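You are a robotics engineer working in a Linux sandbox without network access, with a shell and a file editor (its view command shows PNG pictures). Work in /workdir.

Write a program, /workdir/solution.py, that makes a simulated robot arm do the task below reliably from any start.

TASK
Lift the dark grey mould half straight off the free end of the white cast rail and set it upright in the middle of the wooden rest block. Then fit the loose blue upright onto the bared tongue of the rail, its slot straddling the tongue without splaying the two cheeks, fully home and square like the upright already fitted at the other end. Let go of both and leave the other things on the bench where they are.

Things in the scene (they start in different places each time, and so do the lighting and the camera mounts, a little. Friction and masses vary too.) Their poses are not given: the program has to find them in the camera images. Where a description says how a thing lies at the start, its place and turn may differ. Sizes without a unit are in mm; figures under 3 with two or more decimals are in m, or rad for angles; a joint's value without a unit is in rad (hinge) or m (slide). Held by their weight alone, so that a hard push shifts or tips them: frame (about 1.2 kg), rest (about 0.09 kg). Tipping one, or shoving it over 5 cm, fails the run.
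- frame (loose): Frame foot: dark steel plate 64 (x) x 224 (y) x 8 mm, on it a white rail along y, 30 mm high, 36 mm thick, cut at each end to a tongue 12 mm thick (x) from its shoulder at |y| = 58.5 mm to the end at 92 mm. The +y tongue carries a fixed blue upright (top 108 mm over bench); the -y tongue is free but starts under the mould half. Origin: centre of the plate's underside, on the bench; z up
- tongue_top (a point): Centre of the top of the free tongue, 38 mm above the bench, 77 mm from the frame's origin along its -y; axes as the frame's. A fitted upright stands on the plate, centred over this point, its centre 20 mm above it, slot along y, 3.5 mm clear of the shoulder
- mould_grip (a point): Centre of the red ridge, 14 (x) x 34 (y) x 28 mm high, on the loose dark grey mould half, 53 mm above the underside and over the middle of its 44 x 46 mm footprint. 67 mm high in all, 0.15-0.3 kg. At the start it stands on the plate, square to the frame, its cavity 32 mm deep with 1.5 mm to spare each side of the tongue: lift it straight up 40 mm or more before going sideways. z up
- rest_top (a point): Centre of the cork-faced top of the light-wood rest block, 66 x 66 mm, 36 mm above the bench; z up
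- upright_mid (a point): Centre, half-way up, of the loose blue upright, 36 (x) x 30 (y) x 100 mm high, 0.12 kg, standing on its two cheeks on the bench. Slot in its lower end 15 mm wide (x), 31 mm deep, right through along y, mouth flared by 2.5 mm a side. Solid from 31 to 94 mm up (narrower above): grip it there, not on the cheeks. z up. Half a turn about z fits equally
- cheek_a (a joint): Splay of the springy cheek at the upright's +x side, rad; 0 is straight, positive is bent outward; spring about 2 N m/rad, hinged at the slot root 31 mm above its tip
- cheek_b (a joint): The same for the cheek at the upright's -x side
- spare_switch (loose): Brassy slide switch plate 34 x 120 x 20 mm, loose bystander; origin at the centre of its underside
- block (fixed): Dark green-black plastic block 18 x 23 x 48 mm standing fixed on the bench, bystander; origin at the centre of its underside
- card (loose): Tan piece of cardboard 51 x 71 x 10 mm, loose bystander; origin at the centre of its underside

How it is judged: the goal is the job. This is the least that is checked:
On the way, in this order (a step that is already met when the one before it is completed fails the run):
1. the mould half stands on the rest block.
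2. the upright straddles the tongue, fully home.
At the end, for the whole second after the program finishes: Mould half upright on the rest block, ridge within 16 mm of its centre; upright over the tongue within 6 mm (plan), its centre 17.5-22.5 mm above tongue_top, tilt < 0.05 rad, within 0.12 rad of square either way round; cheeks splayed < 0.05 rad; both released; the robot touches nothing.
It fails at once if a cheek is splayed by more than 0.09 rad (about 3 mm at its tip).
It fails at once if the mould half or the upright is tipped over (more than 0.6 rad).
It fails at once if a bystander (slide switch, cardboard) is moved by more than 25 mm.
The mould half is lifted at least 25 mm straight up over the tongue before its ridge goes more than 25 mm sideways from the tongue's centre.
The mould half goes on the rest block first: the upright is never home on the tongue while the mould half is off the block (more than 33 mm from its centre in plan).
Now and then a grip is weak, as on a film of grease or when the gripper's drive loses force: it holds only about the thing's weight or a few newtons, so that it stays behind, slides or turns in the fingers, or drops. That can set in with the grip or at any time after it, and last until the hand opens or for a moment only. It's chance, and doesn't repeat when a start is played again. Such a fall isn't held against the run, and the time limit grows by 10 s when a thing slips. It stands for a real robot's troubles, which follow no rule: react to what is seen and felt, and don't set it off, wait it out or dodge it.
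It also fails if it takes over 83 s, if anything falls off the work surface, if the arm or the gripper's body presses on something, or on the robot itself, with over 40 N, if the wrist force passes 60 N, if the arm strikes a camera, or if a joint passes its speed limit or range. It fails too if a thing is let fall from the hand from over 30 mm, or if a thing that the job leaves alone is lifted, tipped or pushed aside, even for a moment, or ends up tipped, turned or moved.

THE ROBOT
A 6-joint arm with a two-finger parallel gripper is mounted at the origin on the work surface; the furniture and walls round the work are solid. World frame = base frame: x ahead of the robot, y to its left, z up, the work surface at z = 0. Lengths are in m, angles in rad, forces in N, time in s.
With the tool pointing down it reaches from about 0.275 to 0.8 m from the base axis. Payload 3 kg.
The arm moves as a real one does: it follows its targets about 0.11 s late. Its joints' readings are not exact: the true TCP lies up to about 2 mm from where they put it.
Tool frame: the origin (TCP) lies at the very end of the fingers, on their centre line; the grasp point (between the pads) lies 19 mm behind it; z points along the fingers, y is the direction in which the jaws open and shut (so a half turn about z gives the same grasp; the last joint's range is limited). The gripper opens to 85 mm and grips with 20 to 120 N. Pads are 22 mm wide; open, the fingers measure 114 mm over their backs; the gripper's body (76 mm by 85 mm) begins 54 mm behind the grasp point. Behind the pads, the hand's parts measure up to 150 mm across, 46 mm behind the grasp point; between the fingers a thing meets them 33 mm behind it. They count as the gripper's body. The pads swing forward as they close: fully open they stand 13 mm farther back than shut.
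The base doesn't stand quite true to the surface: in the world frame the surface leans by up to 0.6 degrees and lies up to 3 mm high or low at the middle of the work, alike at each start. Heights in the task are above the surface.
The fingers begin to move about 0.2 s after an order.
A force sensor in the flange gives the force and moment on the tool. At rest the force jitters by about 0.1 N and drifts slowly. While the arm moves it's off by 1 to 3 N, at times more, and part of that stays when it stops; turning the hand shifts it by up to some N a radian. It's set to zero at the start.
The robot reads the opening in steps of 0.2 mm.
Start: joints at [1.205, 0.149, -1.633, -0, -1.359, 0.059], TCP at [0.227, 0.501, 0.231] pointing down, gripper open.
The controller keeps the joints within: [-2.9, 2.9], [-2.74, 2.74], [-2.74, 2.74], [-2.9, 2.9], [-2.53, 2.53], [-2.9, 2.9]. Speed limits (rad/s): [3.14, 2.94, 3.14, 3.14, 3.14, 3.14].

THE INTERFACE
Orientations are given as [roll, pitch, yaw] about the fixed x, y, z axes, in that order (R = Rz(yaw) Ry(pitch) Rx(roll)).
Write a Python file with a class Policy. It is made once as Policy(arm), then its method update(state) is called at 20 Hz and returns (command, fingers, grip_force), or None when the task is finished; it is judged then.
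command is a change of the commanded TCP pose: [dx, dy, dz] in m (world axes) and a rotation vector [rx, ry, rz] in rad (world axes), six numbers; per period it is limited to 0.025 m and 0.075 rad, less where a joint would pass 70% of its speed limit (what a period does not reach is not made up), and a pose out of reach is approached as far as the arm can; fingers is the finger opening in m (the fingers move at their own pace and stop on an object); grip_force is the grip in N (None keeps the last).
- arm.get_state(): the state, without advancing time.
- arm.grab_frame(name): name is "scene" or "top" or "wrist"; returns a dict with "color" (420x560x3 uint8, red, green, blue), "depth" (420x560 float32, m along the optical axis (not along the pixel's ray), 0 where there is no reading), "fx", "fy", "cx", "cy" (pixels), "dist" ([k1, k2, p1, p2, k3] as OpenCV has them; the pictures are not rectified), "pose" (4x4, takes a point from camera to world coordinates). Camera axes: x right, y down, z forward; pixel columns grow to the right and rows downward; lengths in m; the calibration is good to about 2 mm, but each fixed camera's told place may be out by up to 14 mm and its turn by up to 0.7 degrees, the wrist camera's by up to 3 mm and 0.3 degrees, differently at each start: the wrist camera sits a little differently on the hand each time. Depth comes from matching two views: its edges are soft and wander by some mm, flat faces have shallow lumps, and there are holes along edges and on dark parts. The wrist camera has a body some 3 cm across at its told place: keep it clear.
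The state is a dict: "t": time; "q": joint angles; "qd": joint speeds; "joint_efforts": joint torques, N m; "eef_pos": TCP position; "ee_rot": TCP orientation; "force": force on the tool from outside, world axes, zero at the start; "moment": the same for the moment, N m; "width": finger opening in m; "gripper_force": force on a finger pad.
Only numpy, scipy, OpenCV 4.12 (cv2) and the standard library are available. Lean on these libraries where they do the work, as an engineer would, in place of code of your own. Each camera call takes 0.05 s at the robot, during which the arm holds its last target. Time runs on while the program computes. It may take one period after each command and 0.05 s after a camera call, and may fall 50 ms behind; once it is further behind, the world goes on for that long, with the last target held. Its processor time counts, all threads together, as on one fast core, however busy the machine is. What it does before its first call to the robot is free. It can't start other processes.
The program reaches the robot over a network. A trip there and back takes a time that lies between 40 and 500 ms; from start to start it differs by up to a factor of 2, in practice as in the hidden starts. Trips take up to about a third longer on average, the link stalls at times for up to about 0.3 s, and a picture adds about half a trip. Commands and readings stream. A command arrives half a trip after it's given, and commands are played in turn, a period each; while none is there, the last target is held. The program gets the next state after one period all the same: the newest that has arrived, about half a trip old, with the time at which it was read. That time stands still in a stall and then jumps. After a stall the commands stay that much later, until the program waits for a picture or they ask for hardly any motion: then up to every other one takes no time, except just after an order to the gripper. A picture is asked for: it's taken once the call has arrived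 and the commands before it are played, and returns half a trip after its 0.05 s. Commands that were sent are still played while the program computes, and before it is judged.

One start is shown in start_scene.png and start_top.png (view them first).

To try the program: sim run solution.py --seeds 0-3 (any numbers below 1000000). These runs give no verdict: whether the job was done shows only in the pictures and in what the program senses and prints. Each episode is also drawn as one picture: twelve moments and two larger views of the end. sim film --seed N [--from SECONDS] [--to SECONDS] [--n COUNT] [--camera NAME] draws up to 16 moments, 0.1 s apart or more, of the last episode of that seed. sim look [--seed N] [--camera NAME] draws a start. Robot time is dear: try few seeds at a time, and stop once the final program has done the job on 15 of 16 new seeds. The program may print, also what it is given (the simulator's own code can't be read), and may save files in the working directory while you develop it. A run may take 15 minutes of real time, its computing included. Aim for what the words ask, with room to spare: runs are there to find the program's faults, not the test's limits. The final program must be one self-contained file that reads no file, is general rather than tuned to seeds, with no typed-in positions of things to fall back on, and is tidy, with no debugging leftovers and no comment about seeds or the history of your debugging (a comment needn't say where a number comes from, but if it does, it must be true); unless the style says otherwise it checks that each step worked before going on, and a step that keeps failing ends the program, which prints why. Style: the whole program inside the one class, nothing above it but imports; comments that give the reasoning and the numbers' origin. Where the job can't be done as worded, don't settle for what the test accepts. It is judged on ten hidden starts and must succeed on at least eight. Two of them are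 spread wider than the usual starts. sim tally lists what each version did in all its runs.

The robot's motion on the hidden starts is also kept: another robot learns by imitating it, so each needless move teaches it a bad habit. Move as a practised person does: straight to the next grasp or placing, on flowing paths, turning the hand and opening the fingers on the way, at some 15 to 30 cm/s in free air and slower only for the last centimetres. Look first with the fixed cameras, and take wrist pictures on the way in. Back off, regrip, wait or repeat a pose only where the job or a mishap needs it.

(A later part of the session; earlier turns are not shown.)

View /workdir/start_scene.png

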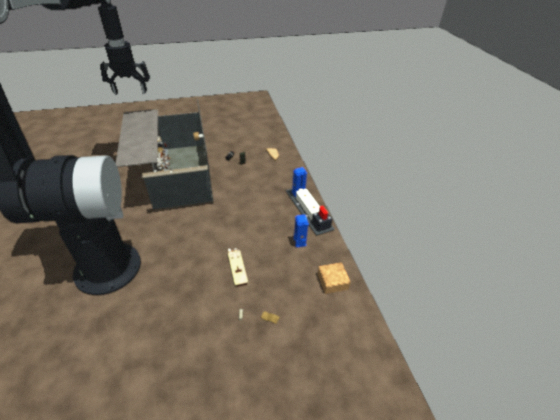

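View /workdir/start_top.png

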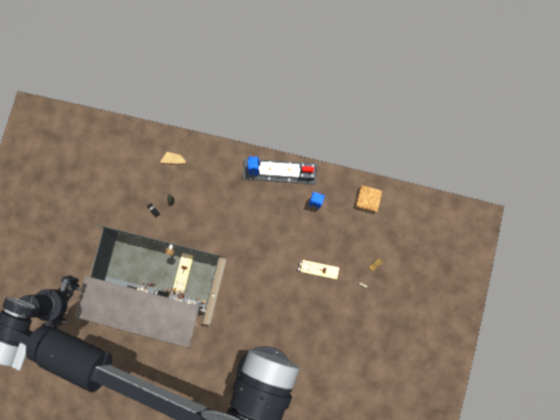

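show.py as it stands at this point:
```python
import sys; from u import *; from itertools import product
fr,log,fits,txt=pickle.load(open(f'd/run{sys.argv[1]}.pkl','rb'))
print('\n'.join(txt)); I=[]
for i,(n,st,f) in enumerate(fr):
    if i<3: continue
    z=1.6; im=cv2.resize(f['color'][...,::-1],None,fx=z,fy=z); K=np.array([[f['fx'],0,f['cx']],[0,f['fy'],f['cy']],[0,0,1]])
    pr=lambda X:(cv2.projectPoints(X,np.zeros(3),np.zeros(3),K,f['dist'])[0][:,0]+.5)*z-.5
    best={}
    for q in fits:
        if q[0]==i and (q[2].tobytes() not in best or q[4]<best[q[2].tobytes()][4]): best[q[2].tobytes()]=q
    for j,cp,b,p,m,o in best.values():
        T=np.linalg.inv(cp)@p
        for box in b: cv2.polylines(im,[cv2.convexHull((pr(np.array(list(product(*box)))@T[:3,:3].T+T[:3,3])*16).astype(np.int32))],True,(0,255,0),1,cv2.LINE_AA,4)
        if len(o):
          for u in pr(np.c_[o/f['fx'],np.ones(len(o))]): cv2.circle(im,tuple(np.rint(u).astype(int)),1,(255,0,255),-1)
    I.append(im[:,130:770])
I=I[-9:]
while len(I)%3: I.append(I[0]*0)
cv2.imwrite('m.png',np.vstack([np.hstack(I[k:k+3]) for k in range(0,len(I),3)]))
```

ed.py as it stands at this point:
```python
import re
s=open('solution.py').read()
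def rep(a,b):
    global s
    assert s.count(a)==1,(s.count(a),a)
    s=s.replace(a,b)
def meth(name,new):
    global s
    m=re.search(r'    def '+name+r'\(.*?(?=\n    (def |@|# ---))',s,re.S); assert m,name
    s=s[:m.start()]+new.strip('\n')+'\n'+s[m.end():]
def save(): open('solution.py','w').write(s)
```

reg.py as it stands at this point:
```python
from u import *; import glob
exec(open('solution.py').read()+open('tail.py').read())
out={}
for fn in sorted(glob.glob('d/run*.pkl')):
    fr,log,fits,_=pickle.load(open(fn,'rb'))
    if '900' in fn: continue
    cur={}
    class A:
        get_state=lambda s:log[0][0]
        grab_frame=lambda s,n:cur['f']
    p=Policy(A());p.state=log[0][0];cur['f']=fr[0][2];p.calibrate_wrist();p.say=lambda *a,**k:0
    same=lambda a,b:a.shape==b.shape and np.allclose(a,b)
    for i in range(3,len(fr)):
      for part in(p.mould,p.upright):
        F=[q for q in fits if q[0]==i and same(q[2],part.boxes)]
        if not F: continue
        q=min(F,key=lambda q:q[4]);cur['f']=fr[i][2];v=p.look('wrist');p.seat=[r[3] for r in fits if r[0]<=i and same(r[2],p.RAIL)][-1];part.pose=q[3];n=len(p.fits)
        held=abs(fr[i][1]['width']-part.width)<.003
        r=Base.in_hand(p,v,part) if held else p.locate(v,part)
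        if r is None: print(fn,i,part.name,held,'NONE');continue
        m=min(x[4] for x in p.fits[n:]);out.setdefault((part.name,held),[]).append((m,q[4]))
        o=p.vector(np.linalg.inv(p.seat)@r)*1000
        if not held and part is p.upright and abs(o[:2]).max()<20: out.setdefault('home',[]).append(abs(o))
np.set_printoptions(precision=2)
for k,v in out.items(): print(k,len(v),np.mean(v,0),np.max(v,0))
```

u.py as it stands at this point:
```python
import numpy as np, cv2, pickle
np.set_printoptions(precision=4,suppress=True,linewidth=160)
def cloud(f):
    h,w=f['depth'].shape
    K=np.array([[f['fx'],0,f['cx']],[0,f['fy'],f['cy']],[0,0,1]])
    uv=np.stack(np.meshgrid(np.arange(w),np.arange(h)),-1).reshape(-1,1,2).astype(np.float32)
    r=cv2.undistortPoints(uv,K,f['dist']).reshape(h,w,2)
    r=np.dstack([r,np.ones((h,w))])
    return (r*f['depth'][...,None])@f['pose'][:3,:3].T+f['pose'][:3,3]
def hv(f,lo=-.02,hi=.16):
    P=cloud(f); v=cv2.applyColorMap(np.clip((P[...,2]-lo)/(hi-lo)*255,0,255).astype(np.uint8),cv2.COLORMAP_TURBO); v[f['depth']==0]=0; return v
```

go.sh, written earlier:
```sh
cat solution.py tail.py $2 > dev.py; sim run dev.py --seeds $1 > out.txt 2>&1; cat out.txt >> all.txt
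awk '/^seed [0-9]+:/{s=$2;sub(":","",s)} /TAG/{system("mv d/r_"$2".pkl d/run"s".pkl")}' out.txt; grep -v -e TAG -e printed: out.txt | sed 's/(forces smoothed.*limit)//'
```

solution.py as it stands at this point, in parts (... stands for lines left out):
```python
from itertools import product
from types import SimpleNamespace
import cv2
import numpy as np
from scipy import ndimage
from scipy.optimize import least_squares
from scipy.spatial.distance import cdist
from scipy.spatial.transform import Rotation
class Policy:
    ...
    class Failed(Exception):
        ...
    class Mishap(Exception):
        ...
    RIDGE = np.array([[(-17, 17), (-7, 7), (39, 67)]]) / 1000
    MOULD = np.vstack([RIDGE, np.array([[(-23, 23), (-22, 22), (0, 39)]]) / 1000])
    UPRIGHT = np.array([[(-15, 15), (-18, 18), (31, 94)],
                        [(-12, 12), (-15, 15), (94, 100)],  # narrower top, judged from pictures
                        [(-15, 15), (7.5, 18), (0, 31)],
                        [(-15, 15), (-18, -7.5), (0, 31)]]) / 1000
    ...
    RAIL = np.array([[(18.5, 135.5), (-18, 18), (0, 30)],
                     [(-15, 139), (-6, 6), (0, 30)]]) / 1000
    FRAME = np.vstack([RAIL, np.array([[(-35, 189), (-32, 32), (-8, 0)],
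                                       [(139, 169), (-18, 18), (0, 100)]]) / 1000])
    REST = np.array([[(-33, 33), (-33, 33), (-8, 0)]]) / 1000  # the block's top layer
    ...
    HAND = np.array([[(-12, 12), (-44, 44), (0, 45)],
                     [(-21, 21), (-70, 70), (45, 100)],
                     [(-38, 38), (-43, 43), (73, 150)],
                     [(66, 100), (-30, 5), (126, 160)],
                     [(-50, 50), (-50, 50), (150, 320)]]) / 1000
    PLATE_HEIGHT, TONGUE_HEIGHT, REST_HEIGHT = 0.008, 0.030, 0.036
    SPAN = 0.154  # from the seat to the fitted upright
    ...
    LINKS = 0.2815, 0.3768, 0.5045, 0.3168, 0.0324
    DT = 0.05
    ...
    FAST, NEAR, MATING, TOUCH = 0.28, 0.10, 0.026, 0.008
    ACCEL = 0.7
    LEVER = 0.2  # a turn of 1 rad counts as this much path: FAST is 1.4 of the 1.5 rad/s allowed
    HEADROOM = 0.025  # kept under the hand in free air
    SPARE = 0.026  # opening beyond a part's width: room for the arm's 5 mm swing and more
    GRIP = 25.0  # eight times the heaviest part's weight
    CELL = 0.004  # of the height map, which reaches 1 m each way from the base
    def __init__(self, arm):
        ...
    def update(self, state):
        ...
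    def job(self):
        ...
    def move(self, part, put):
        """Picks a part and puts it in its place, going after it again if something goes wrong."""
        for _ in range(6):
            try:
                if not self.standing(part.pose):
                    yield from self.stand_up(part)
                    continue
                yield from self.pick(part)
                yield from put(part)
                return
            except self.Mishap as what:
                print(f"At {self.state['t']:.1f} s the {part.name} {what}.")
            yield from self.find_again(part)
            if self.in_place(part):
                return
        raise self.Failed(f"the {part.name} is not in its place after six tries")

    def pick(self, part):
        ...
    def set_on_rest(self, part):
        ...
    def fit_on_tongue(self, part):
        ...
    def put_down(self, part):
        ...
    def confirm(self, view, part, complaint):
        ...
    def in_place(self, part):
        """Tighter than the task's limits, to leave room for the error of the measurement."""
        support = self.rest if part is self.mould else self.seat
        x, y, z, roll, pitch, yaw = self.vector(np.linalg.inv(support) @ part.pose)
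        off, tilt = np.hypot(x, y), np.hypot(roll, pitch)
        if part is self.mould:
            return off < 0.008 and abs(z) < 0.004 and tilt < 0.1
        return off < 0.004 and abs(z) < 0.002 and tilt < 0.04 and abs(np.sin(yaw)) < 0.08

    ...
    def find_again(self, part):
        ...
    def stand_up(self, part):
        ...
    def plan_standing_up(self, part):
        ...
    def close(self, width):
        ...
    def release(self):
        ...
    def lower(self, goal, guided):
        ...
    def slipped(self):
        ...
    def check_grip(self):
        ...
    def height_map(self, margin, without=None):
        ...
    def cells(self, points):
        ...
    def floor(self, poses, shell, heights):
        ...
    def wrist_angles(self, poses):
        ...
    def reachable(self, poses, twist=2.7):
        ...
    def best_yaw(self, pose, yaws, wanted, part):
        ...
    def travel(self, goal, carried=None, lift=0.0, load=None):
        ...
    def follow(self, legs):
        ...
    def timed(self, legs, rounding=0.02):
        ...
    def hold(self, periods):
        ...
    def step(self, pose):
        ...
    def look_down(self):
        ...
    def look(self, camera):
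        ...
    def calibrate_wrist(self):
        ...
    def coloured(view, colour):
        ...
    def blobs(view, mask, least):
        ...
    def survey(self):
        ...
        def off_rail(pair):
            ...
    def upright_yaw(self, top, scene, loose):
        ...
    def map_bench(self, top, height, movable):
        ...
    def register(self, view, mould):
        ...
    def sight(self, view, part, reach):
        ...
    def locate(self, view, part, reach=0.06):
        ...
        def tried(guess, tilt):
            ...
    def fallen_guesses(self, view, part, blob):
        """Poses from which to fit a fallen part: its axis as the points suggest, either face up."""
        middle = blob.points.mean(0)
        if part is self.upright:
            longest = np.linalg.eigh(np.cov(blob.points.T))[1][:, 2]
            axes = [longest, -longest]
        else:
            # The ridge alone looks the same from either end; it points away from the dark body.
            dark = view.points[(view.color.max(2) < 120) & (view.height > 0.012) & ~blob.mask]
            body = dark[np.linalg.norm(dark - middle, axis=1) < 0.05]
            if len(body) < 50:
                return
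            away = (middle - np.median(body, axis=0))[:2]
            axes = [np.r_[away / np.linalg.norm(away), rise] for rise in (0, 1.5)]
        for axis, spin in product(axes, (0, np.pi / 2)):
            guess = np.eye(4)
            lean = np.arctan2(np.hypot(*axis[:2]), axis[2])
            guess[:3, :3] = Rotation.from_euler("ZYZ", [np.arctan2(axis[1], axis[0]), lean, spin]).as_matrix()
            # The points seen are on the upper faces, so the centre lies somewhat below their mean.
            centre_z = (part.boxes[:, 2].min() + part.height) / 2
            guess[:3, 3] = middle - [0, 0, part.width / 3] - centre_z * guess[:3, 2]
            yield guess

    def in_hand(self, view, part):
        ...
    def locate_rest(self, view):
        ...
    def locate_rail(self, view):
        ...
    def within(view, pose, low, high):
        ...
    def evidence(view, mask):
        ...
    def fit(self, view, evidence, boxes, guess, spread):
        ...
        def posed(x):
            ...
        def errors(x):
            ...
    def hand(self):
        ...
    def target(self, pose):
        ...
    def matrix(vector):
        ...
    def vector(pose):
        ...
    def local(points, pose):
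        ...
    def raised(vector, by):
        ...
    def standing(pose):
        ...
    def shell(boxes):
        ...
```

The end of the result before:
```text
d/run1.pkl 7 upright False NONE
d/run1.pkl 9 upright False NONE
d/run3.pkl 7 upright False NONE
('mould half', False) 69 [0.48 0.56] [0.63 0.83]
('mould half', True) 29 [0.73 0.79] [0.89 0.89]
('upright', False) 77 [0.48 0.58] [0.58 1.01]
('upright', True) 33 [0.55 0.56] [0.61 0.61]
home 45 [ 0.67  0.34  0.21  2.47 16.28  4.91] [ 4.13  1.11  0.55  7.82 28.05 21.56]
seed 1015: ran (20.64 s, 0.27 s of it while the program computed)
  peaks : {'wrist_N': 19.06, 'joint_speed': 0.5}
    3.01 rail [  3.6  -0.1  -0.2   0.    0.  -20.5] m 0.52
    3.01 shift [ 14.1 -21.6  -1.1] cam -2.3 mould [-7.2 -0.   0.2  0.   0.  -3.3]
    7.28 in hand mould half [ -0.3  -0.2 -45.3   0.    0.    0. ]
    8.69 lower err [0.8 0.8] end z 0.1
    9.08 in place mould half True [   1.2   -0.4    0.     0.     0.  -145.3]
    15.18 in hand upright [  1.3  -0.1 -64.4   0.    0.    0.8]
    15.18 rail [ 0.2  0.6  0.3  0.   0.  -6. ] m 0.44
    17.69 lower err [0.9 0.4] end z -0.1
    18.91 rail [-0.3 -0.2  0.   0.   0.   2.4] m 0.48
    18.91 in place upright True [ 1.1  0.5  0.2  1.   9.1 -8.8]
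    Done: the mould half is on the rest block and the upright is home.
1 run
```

```bash
cd /workdir; python3 show.py 1 | awk '$1>13.5 && $1<19'
```

View /workdir/m.png

```text
14.43 fit wrist ['UPRIGHT'] [  679.5   -94.6    11.8 -1324.1  1157.6  2078.3] d [  13.    24.3  -16.4  334.6 -128.7 -416.6] m 1.28 73ms
14.43 fit wrist ['UPRIGHT'] [  679.2   -89.3    17.9  1583.1   -12.5 -1215.4] d [  19.5   -7.4  -19.7 -145.5 -176.5   40.3] m 0.90 32ms
14.43 fit wrist ['UPRIGHT'] [ 555.1 -127.1   22.6 2201.4 1487.9 2425.5] d [-16.4  11.3  -4.1 325.1 178.5  80. ] m 1.56 80ms
14.43 fit wrist ['UPRIGHT'] [ 556.1 -134.3   16.8 1567.4   16.3 1917.1] d [   4.6   11.2   -7.8  155.4 -184.9  -45.7] m 1.02 44ms
15.66 fit wrist ['UPRIGHT'] [  678.8   -88.2    21.2  1605.3  1369.  -1186.5] d [ -2.    2.1  -0.4  -0.3   1.3 201.7] m 1.16 36ms
15.66 fit wrist ['UPRIGHT'] [  678.9   -89.5    17.6  1573.    -18.3 -1223.6] d [ 3.3 -1.6  0.  -3.5 -2.6 18.3] m 0.58 24ms
15.66 fit wrist ['UPRIGHT'] [  585.2  -122.6    19.7 -1496.5  1375.3 -1146.5] d [  -1.1   -2.3    0.6    0.3   -8.8 -195. ] m 1.15 24ms
15.66 fit wrist ['UPRIGHT'] [ 585.7 -123.2   17.3 1567.3   16.5 1917.9] d [ -3.   -1.3   0.8   2.3  -2.7 -16.5] m 0.45 28ms
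15.66 in place upright False [-208.7   28.6    9.6 1567.3   16.5  322. ]
15.66 in place upright False [-208.7   28.6    9.6 1567.3   16.5  322. ]
15.66 fallen [ 585.7 -123.2   17.3] [94.  34.   0.3]
15.66 plan [ 638.3 -104.1   17.5  -23.3  781.8  330.7] [ 583.6 -111.2   55.8    0.  -785.4  330.7] 0.03
17.60 fit wrist ['UPRIGHT'] [  706.2   -75.8    14.8   198.6  1447.3 -2608.1] d [-7.2 -2.6 -1.6  7.2 66.  23.9] m 1.73 56ms
17.60 fit wrist ['UPRIGHT'] [  703.5   -79.9     8.2  1323.2   -19.9 -1230.6] d [  0.4   0.1   1.  -60.3  -2.7  19.7] m 1.80 40ms
17.60 fit wrist ['UPRIGHT'] [ 583.8 -118.3   21.5 1438.8 1562.1 1711.3] d [  10.3    3.2  -26.9   64.9 -189.     8.7] m 1.39 67ms
17.60 fit wrist ['UPRIGHT'] [ 589.4 -120.4   19.3 1580.7   21.5 1912.3] d [  -0.6  -11.6  -22.1 -177.4   -1.6  -21.5] m 0.97 56ms
```

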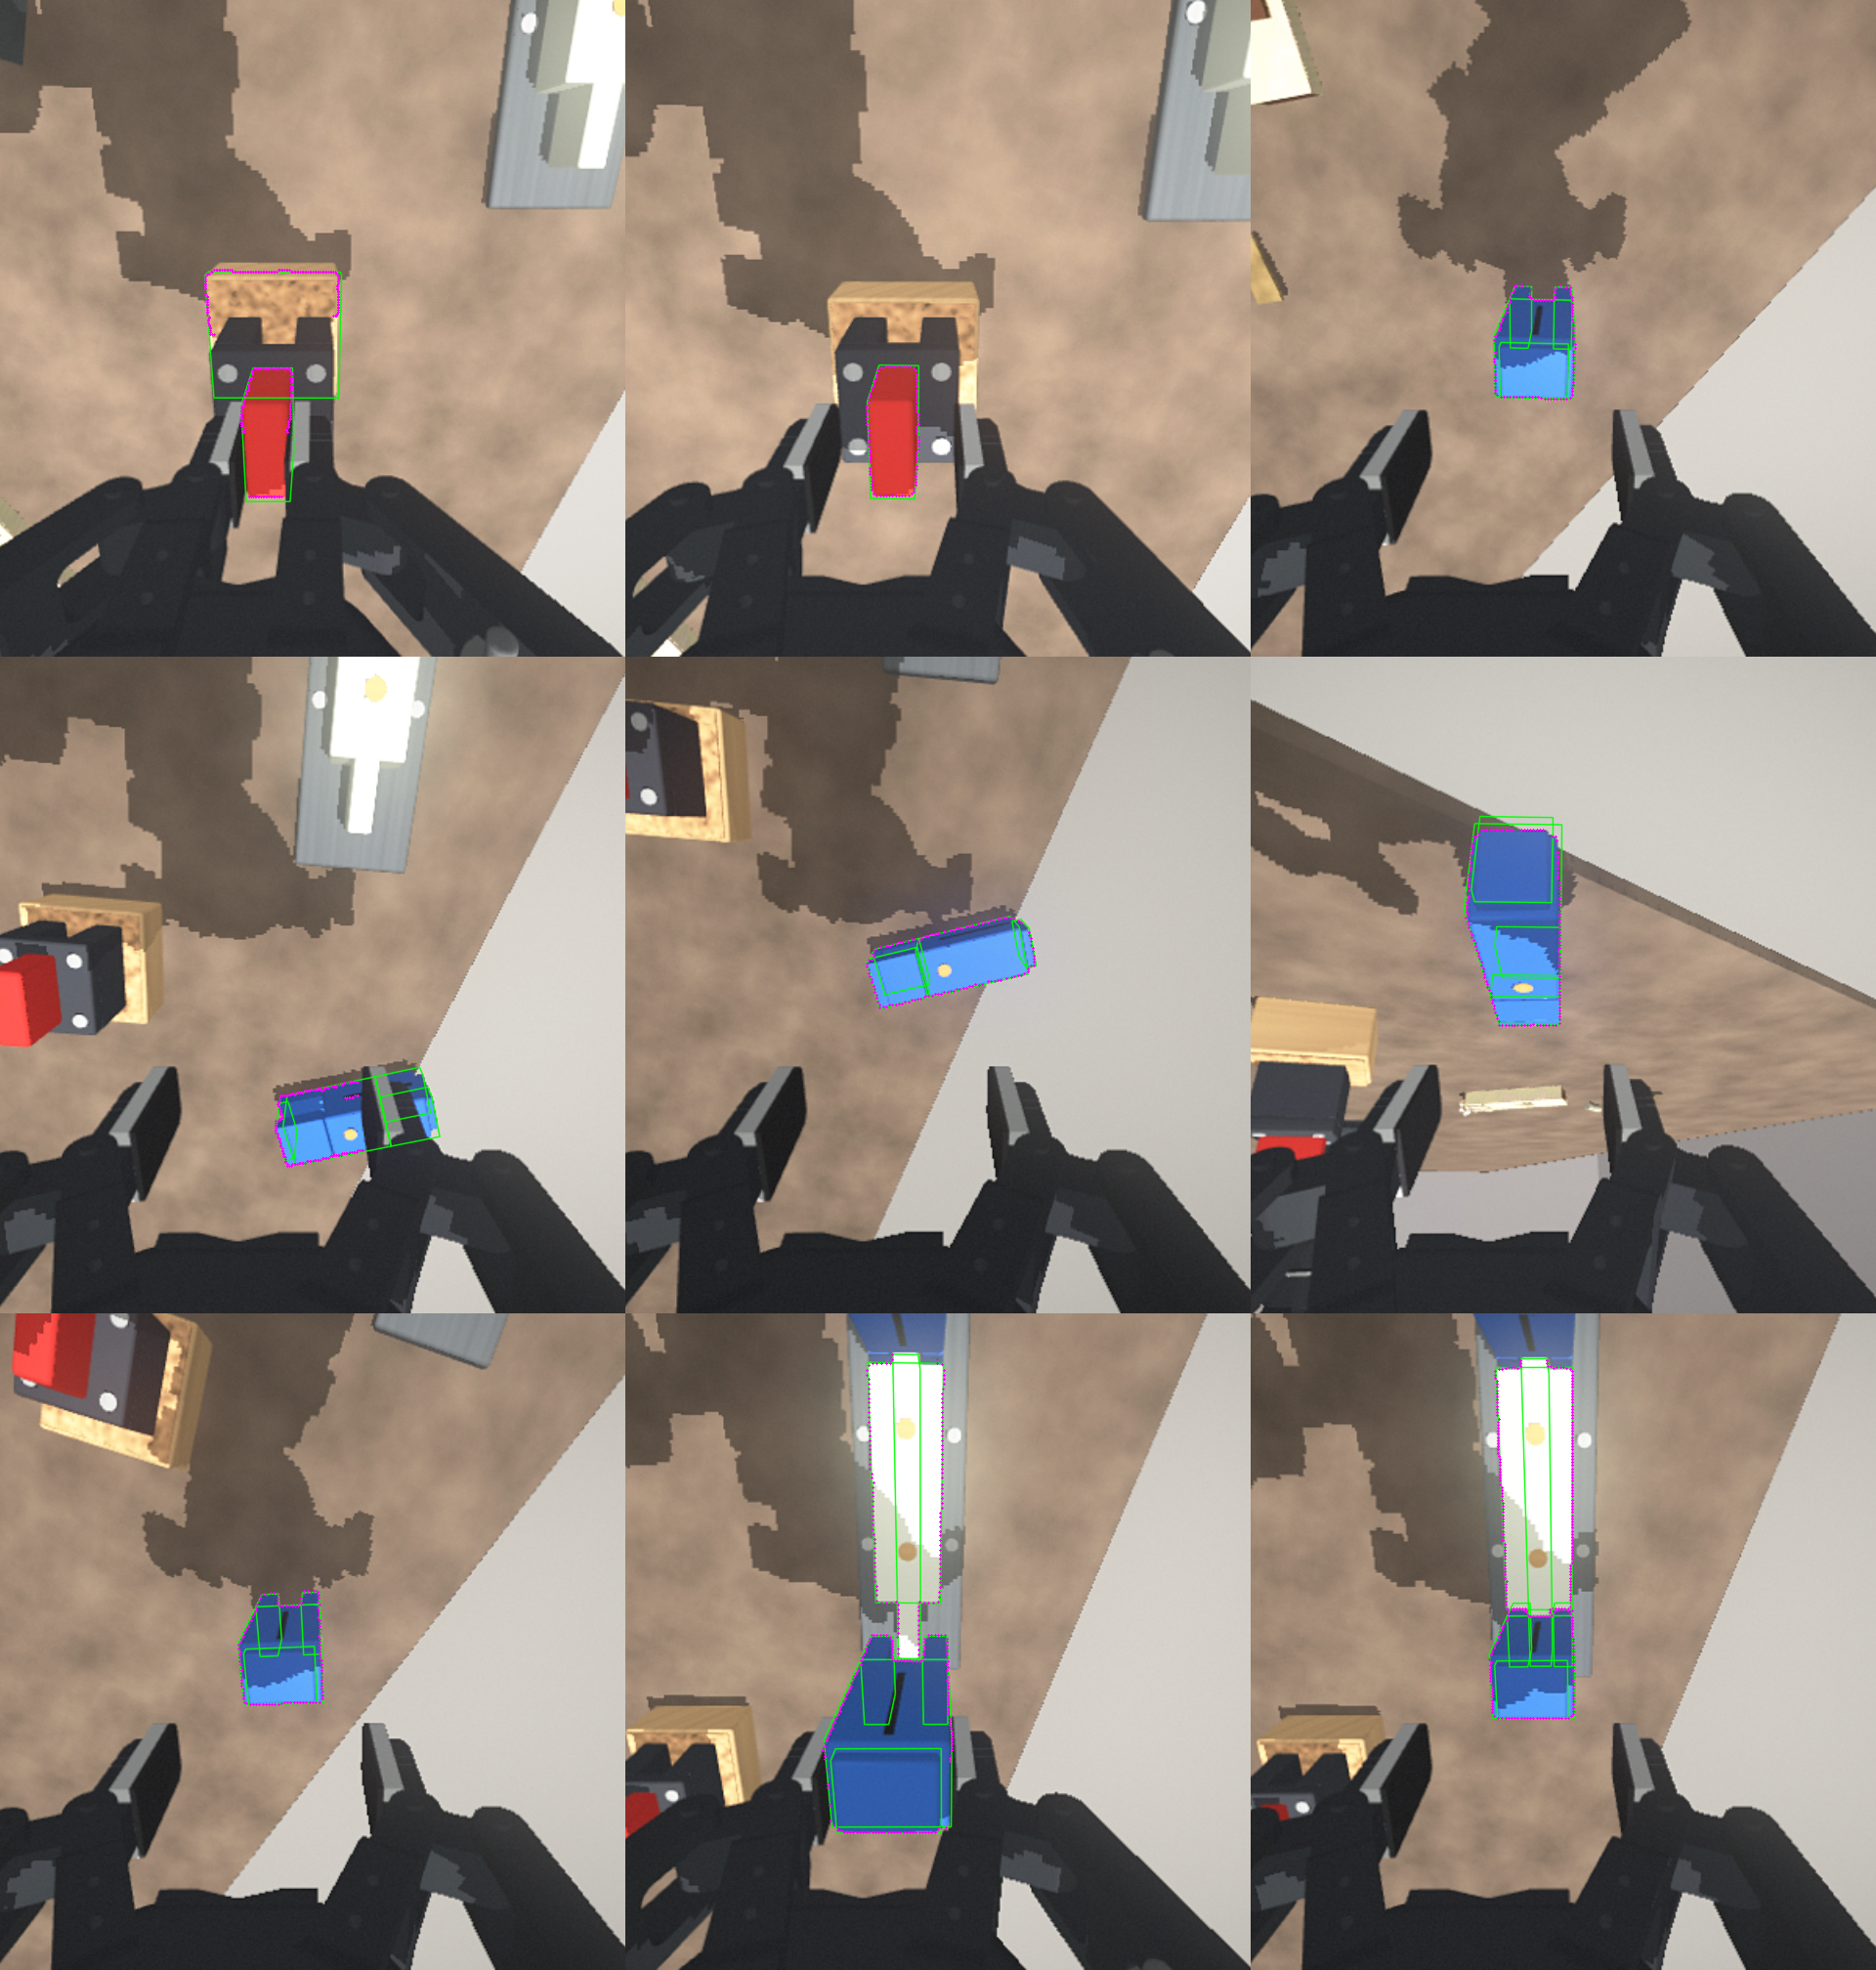

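```bash
cd /workdir; python3 - <<'E'
from ed import *
rep("""        middle = blob.points.mean(0)
""","""        if not self.standing(part.pose):
            yield part.pose
        middle = blob.points.mean(0)
""")
rep("tilt < 0.04 and","tilt < 0.045 and")
save()
E
python3 reg.py | grep NONE; awk 'length>120' solution.py; grep -n -i -e seed -e debug -e 'open(' solution.py; md5sum solution.py
for r in 2000-2007 2008-2015; do sim run solution.py --seeds $r | sed 's/(forces smoothed.*limit)//' | grep -v -e drawn -e printed | tee fin_$r.txt; [ $(grep -c Done fin_$r.txt) -eq 8 ] || break; done
```

```text
d/run1.pkl 7 upright False NONE
d/run1.pkl 9 upright False NONE
d/run3.pkl 7 upright False NONE
98fb19cba111b5ba55b55dffeebe8c3e  solution.py
seed 2000: ran (33.89 s, 2.38 s of it while the program computed)
  peaks : {'wrist_N': 15.18, 'joint_speed': 0.27}
    At 18.0 s the upright is not home and square on the tongue.
    At 28.1 s the upright is not home and square on the tongue.
    At 30.9 s the upright is not standing where it was expected.
    Done: the mould half is on the rest block and the upright is home.
seed 2001: ran (19.72 s, 0.11 s of it while the program computed)
  peaks : {'wrist_N': 18.32, 'joint_speed': 0.26}
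    Done: the mould half is on the rest block and the upright is home.
seed 2002: ran (19.82 s, 0.05 s of it while the program computed)
  peaks : {'wrist_N': 16.9, 'joint_speed': 0.2}
    Done: the mould half is on the rest block and the upright is home.
seed 2003: ran (20.37 s, 0.13 s of it while the program computed)
  peaks : {'wrist_N': 20.86, 'joint_speed': 0.26}
    Done: the mould half is on the rest block and the upright is home.
seed 2004: ran (21.02 s, 0.18 s of it while the program computed)
  peaks : {'wrist_N': 12.21, 'joint_speed': 0.55}
    Done: the mould half is on the rest block and the upright is home.
seed 2005: ran (20.06 s, 0.08 s of it while the program computed)
  peaks : {'wrist_N': 31.94, 'joint_speed': 0.34}
    Done: the mould half is on the rest block and the upright is home.
seed 2006: ran (28.12 s, 0.07 s of it while the program computed)
  peaks : {'wrist_N': 19.15, 'joint_speed': 0.52}
    At 5.9 s the mould half slipped out of the fingers.
    At 9.2 s the mould half slipped out of the fingers.
    Done: the mould half is on the rest block and the upright is home.
seed 2007: ran (19.42 s, 0.11 s of it while the program computed)
  peaks : {'wrist_N': 17.44, 'joint_speed': 0.25}
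    Done: the mould half is on the rest block and the upright is home.
8 run
seed 2008: ran (20.92 s, 0.13 s of it while the program computed)
  peaks : {'wrist_N': 12.31, 'joint_speed': 0.26}
    Done: the mould half is on the rest block and the upright is home.
seed 2009: ran (18.91 s, 0.24 s of it while the program computed)
  peaks : {'wrist_N': 20.02, 'joint_speed': 0.32}
    Done: the mould half is on the rest block and the upright is home.
seed 2010: ran (20.52 s, 0.09 s of it while the program computed)
  peaks : {'wrist_N': 15.54, 'joint_speed': 0.34}
    Done: the mould half is on the rest block and the upright is home.
seed 2011: ran (20.4 s, 0.09 s of it while the program computed)
  peaks : {'wrist_N': 15.65, 'joint_speed': 0.29}
    Done: the mould half is on the rest block and the upright is home.
seed 2012: ran (20.45 s, 0.23 s of it while the program computed)
  peaks : {'wrist_N': 26.36, 'joint_speed': 0.22}
    Done: the mould half is on the rest block and the upright is home.
seed 2013: ran (21.72 s, 0.21 s of it while the program computed)
  peaks : {'wrist_N': 20.63, 'joint_speed': 0.38}
    Done: the mould half is on the rest block and the upright is home.
seed 2014: ran (20.8 s, 0.08 s of it while the program computed)
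  peaks : {'wrist_N': 10.4, 'joint_speed': 0.53}
    Done: the mould half is on the rest block and the upright is home.
seed 2015: ran (18.53 s, 0.09 s of it while the program computed)
  peaks : {'wrist_N': 11.2, 'joint_speed': 0.43}
    Done: the mould half is on the rest block and the upright is home.
8 run
```

```bash
cd /workdir; cp solution.py v2.py; python3 -c "
from u import *;import glob
I=[cv2.resize(cv2.imread(sorted(glob.glob(f'pics/film_*_{s}.png'))[-1])[675:],(640,240),interpolation=cv2.INTER_AREA) for s in range(2000,2016)];I+=[I[0]*0]*2
cv2.imwrite('m2.png',np.vstack([np.hstack(I[j:j+3]) for j in range(0,18,3)]))"; bash go.sh 2000 | grep -v drawn | head -30; python3 show.py 2000 | grep fit | sed -n 5,20p
```

View /workdir/m.png

View /workdir/m2.png

```text
seed 2000: ran (23.17 s, 1.6 s of it while the program computed)
  peaks : {'wrist_N': 16.1, 'joint_speed': 0.27}
    3.67 rail [  1.   -0.5   0.1   0.    0.  -36.2] m 0.55
    3.67 shift [-10.7  -6.7  -0.6] cam 0.5 mould [-7.1  0.2 -0.1  0.   0.  -1.9]
    7.14 in hand mould half [ -1.4  -0.2 -50.8   0.    0.   -0. ]
    8.41 lower err [0.4 0.3] end z 0.1
    8.77 in place mould half True [   1.2   -0.5   -0.1    0.     0.  -196. ]
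    14.12 in hand upright [ -0.1  -0.7 -65.    0.    0.   -0. ]
    14.12 rail [ 0.5  0.4  0.2  0.   0.  -1.5] m 0.48
    16.75 lower err [0.4 0.3] end z -0.1
    18.06 rail [-0.5 -0.1 -0.4  0.   0.   1.6] m 0.48
    At 18.1 s the upright is not home and square on the tongue.
    Stopped: the upright cannot be found
1 run
3.67 fit wrist ['RIDGE'] [ 606.2 -122.9    7.4    0.     0.  1394.7] d [ -3.7   0.6  -0.6   0.    0.  -38. ] m 0.46 8ms
3.67 fit wrist ['RAIL'] [ 607.7 -115.9    7.5   -0.    -6.9 1396.6] d [  1.   -0.5   0.1   0.   -6.9 -36.2] m 0.55 12ms
7.14 fit wrist ['RIDGE'] [ 415.8  -89.6   60.2   -2.4    9.7 1393.1] d [-1.6 -0.2 -1.1  0.  11.3 -0. ] m 0.71 8ms
7.14 fit wrist ['REST'] [ 417.2  -86.9   35.3    0.     0.  1587.9] d [-0.8 -3.2 -0.1  0.   0.  45.5] m 0.69 8ms
8.77 fit wrist ['RIDGE'] [ 417.7  -85.6   35.2    0.     0.  1391.9] d [-3.9  0.4 -0.7  0.   0.  -4.7] m 0.48 16ms
10.40 fit wrist ['UPRIGHT'] [ 378.9 -229.2   -0.9   -0.8    3.6  454.2] d [-3.5  0.  -0.5 -0.8  3.6 13.3] m 0.55 16ms
14.12 fit wrist ['UPRIGHT'] [ 608.3 -118.3   77.7  -11.5    5.9 1387.5] d [-0.2 -0.8 -0.8 -5.9  6.4 -0. ] m 0.62 20ms
14.12 fit wrist ['RAIL'] [ 607.4 -115.4    7.7    0.    -7.1 1395.1] d [ 0.5  0.4  0.2 -0.  -7.1 -1.5] m 0.48 8ms
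18.06 fit wrist ['RAIL'] [ 607.5 -115.9    7.3    0.   -10.5 1396.7] d [ -0.5  -0.1  -0.4   0.  -10.5   1.6] m 0.48 12ms
18.06 fit wrist ['UPRIGHT'] [ 604.8 -121.3    8.2   18.7   91.9 1393.6] d [-11.7   2.2  -0.1  18.7  91.9  -1.6] m 1.00 32ms
18.06 fit wrist ['UPRIGHT'] [  608.8  -117.9     8.1    37.1    13.7 -3091.6] d [ -1.2   7.6  -0.2  37.1  13.7 225.7] m 1.40 36ms
18.06 fit wrist ['UPRIGHT'] [ 604.8 -121.3    8.2   18.7   91.8 1393.8] d [  -6.7    9.8   -0.1   18.7   91.8 -786.8] m 1.00 40ms
18.06 fit wrist ['UPRIGHT'] [ 604.9 -121.3    8.2   18.5   91.7 1393.8] d [ -9.8  -6.7  -0.1  18.5  91.7 784. ] m 1.00 56ms
18.06 fit wrist ['UPRIGHT'] [  615.9  -104.4   136.4  3043.6  -216.4 -1720.6] d [-21.8  -8.3   6.8 214.4 578.8 740.1] m 1.65 36ms
18.06 fit wrist ['UPRIGHT'] [  608.4  -108.9   138.3 -2964.4    25.1  2801.4] d [   0.3   22.     4.8  511.3 -350.9  742.8] m 1.57 52ms
18.06 fit wrist ['UPRIGHT'] [  611.1   -69.     77.1   -54.   1256.3 -1679.2] d [ -25.7   20.    25.1  311.5  827.1 -251.1] m 1.76 28ms
```

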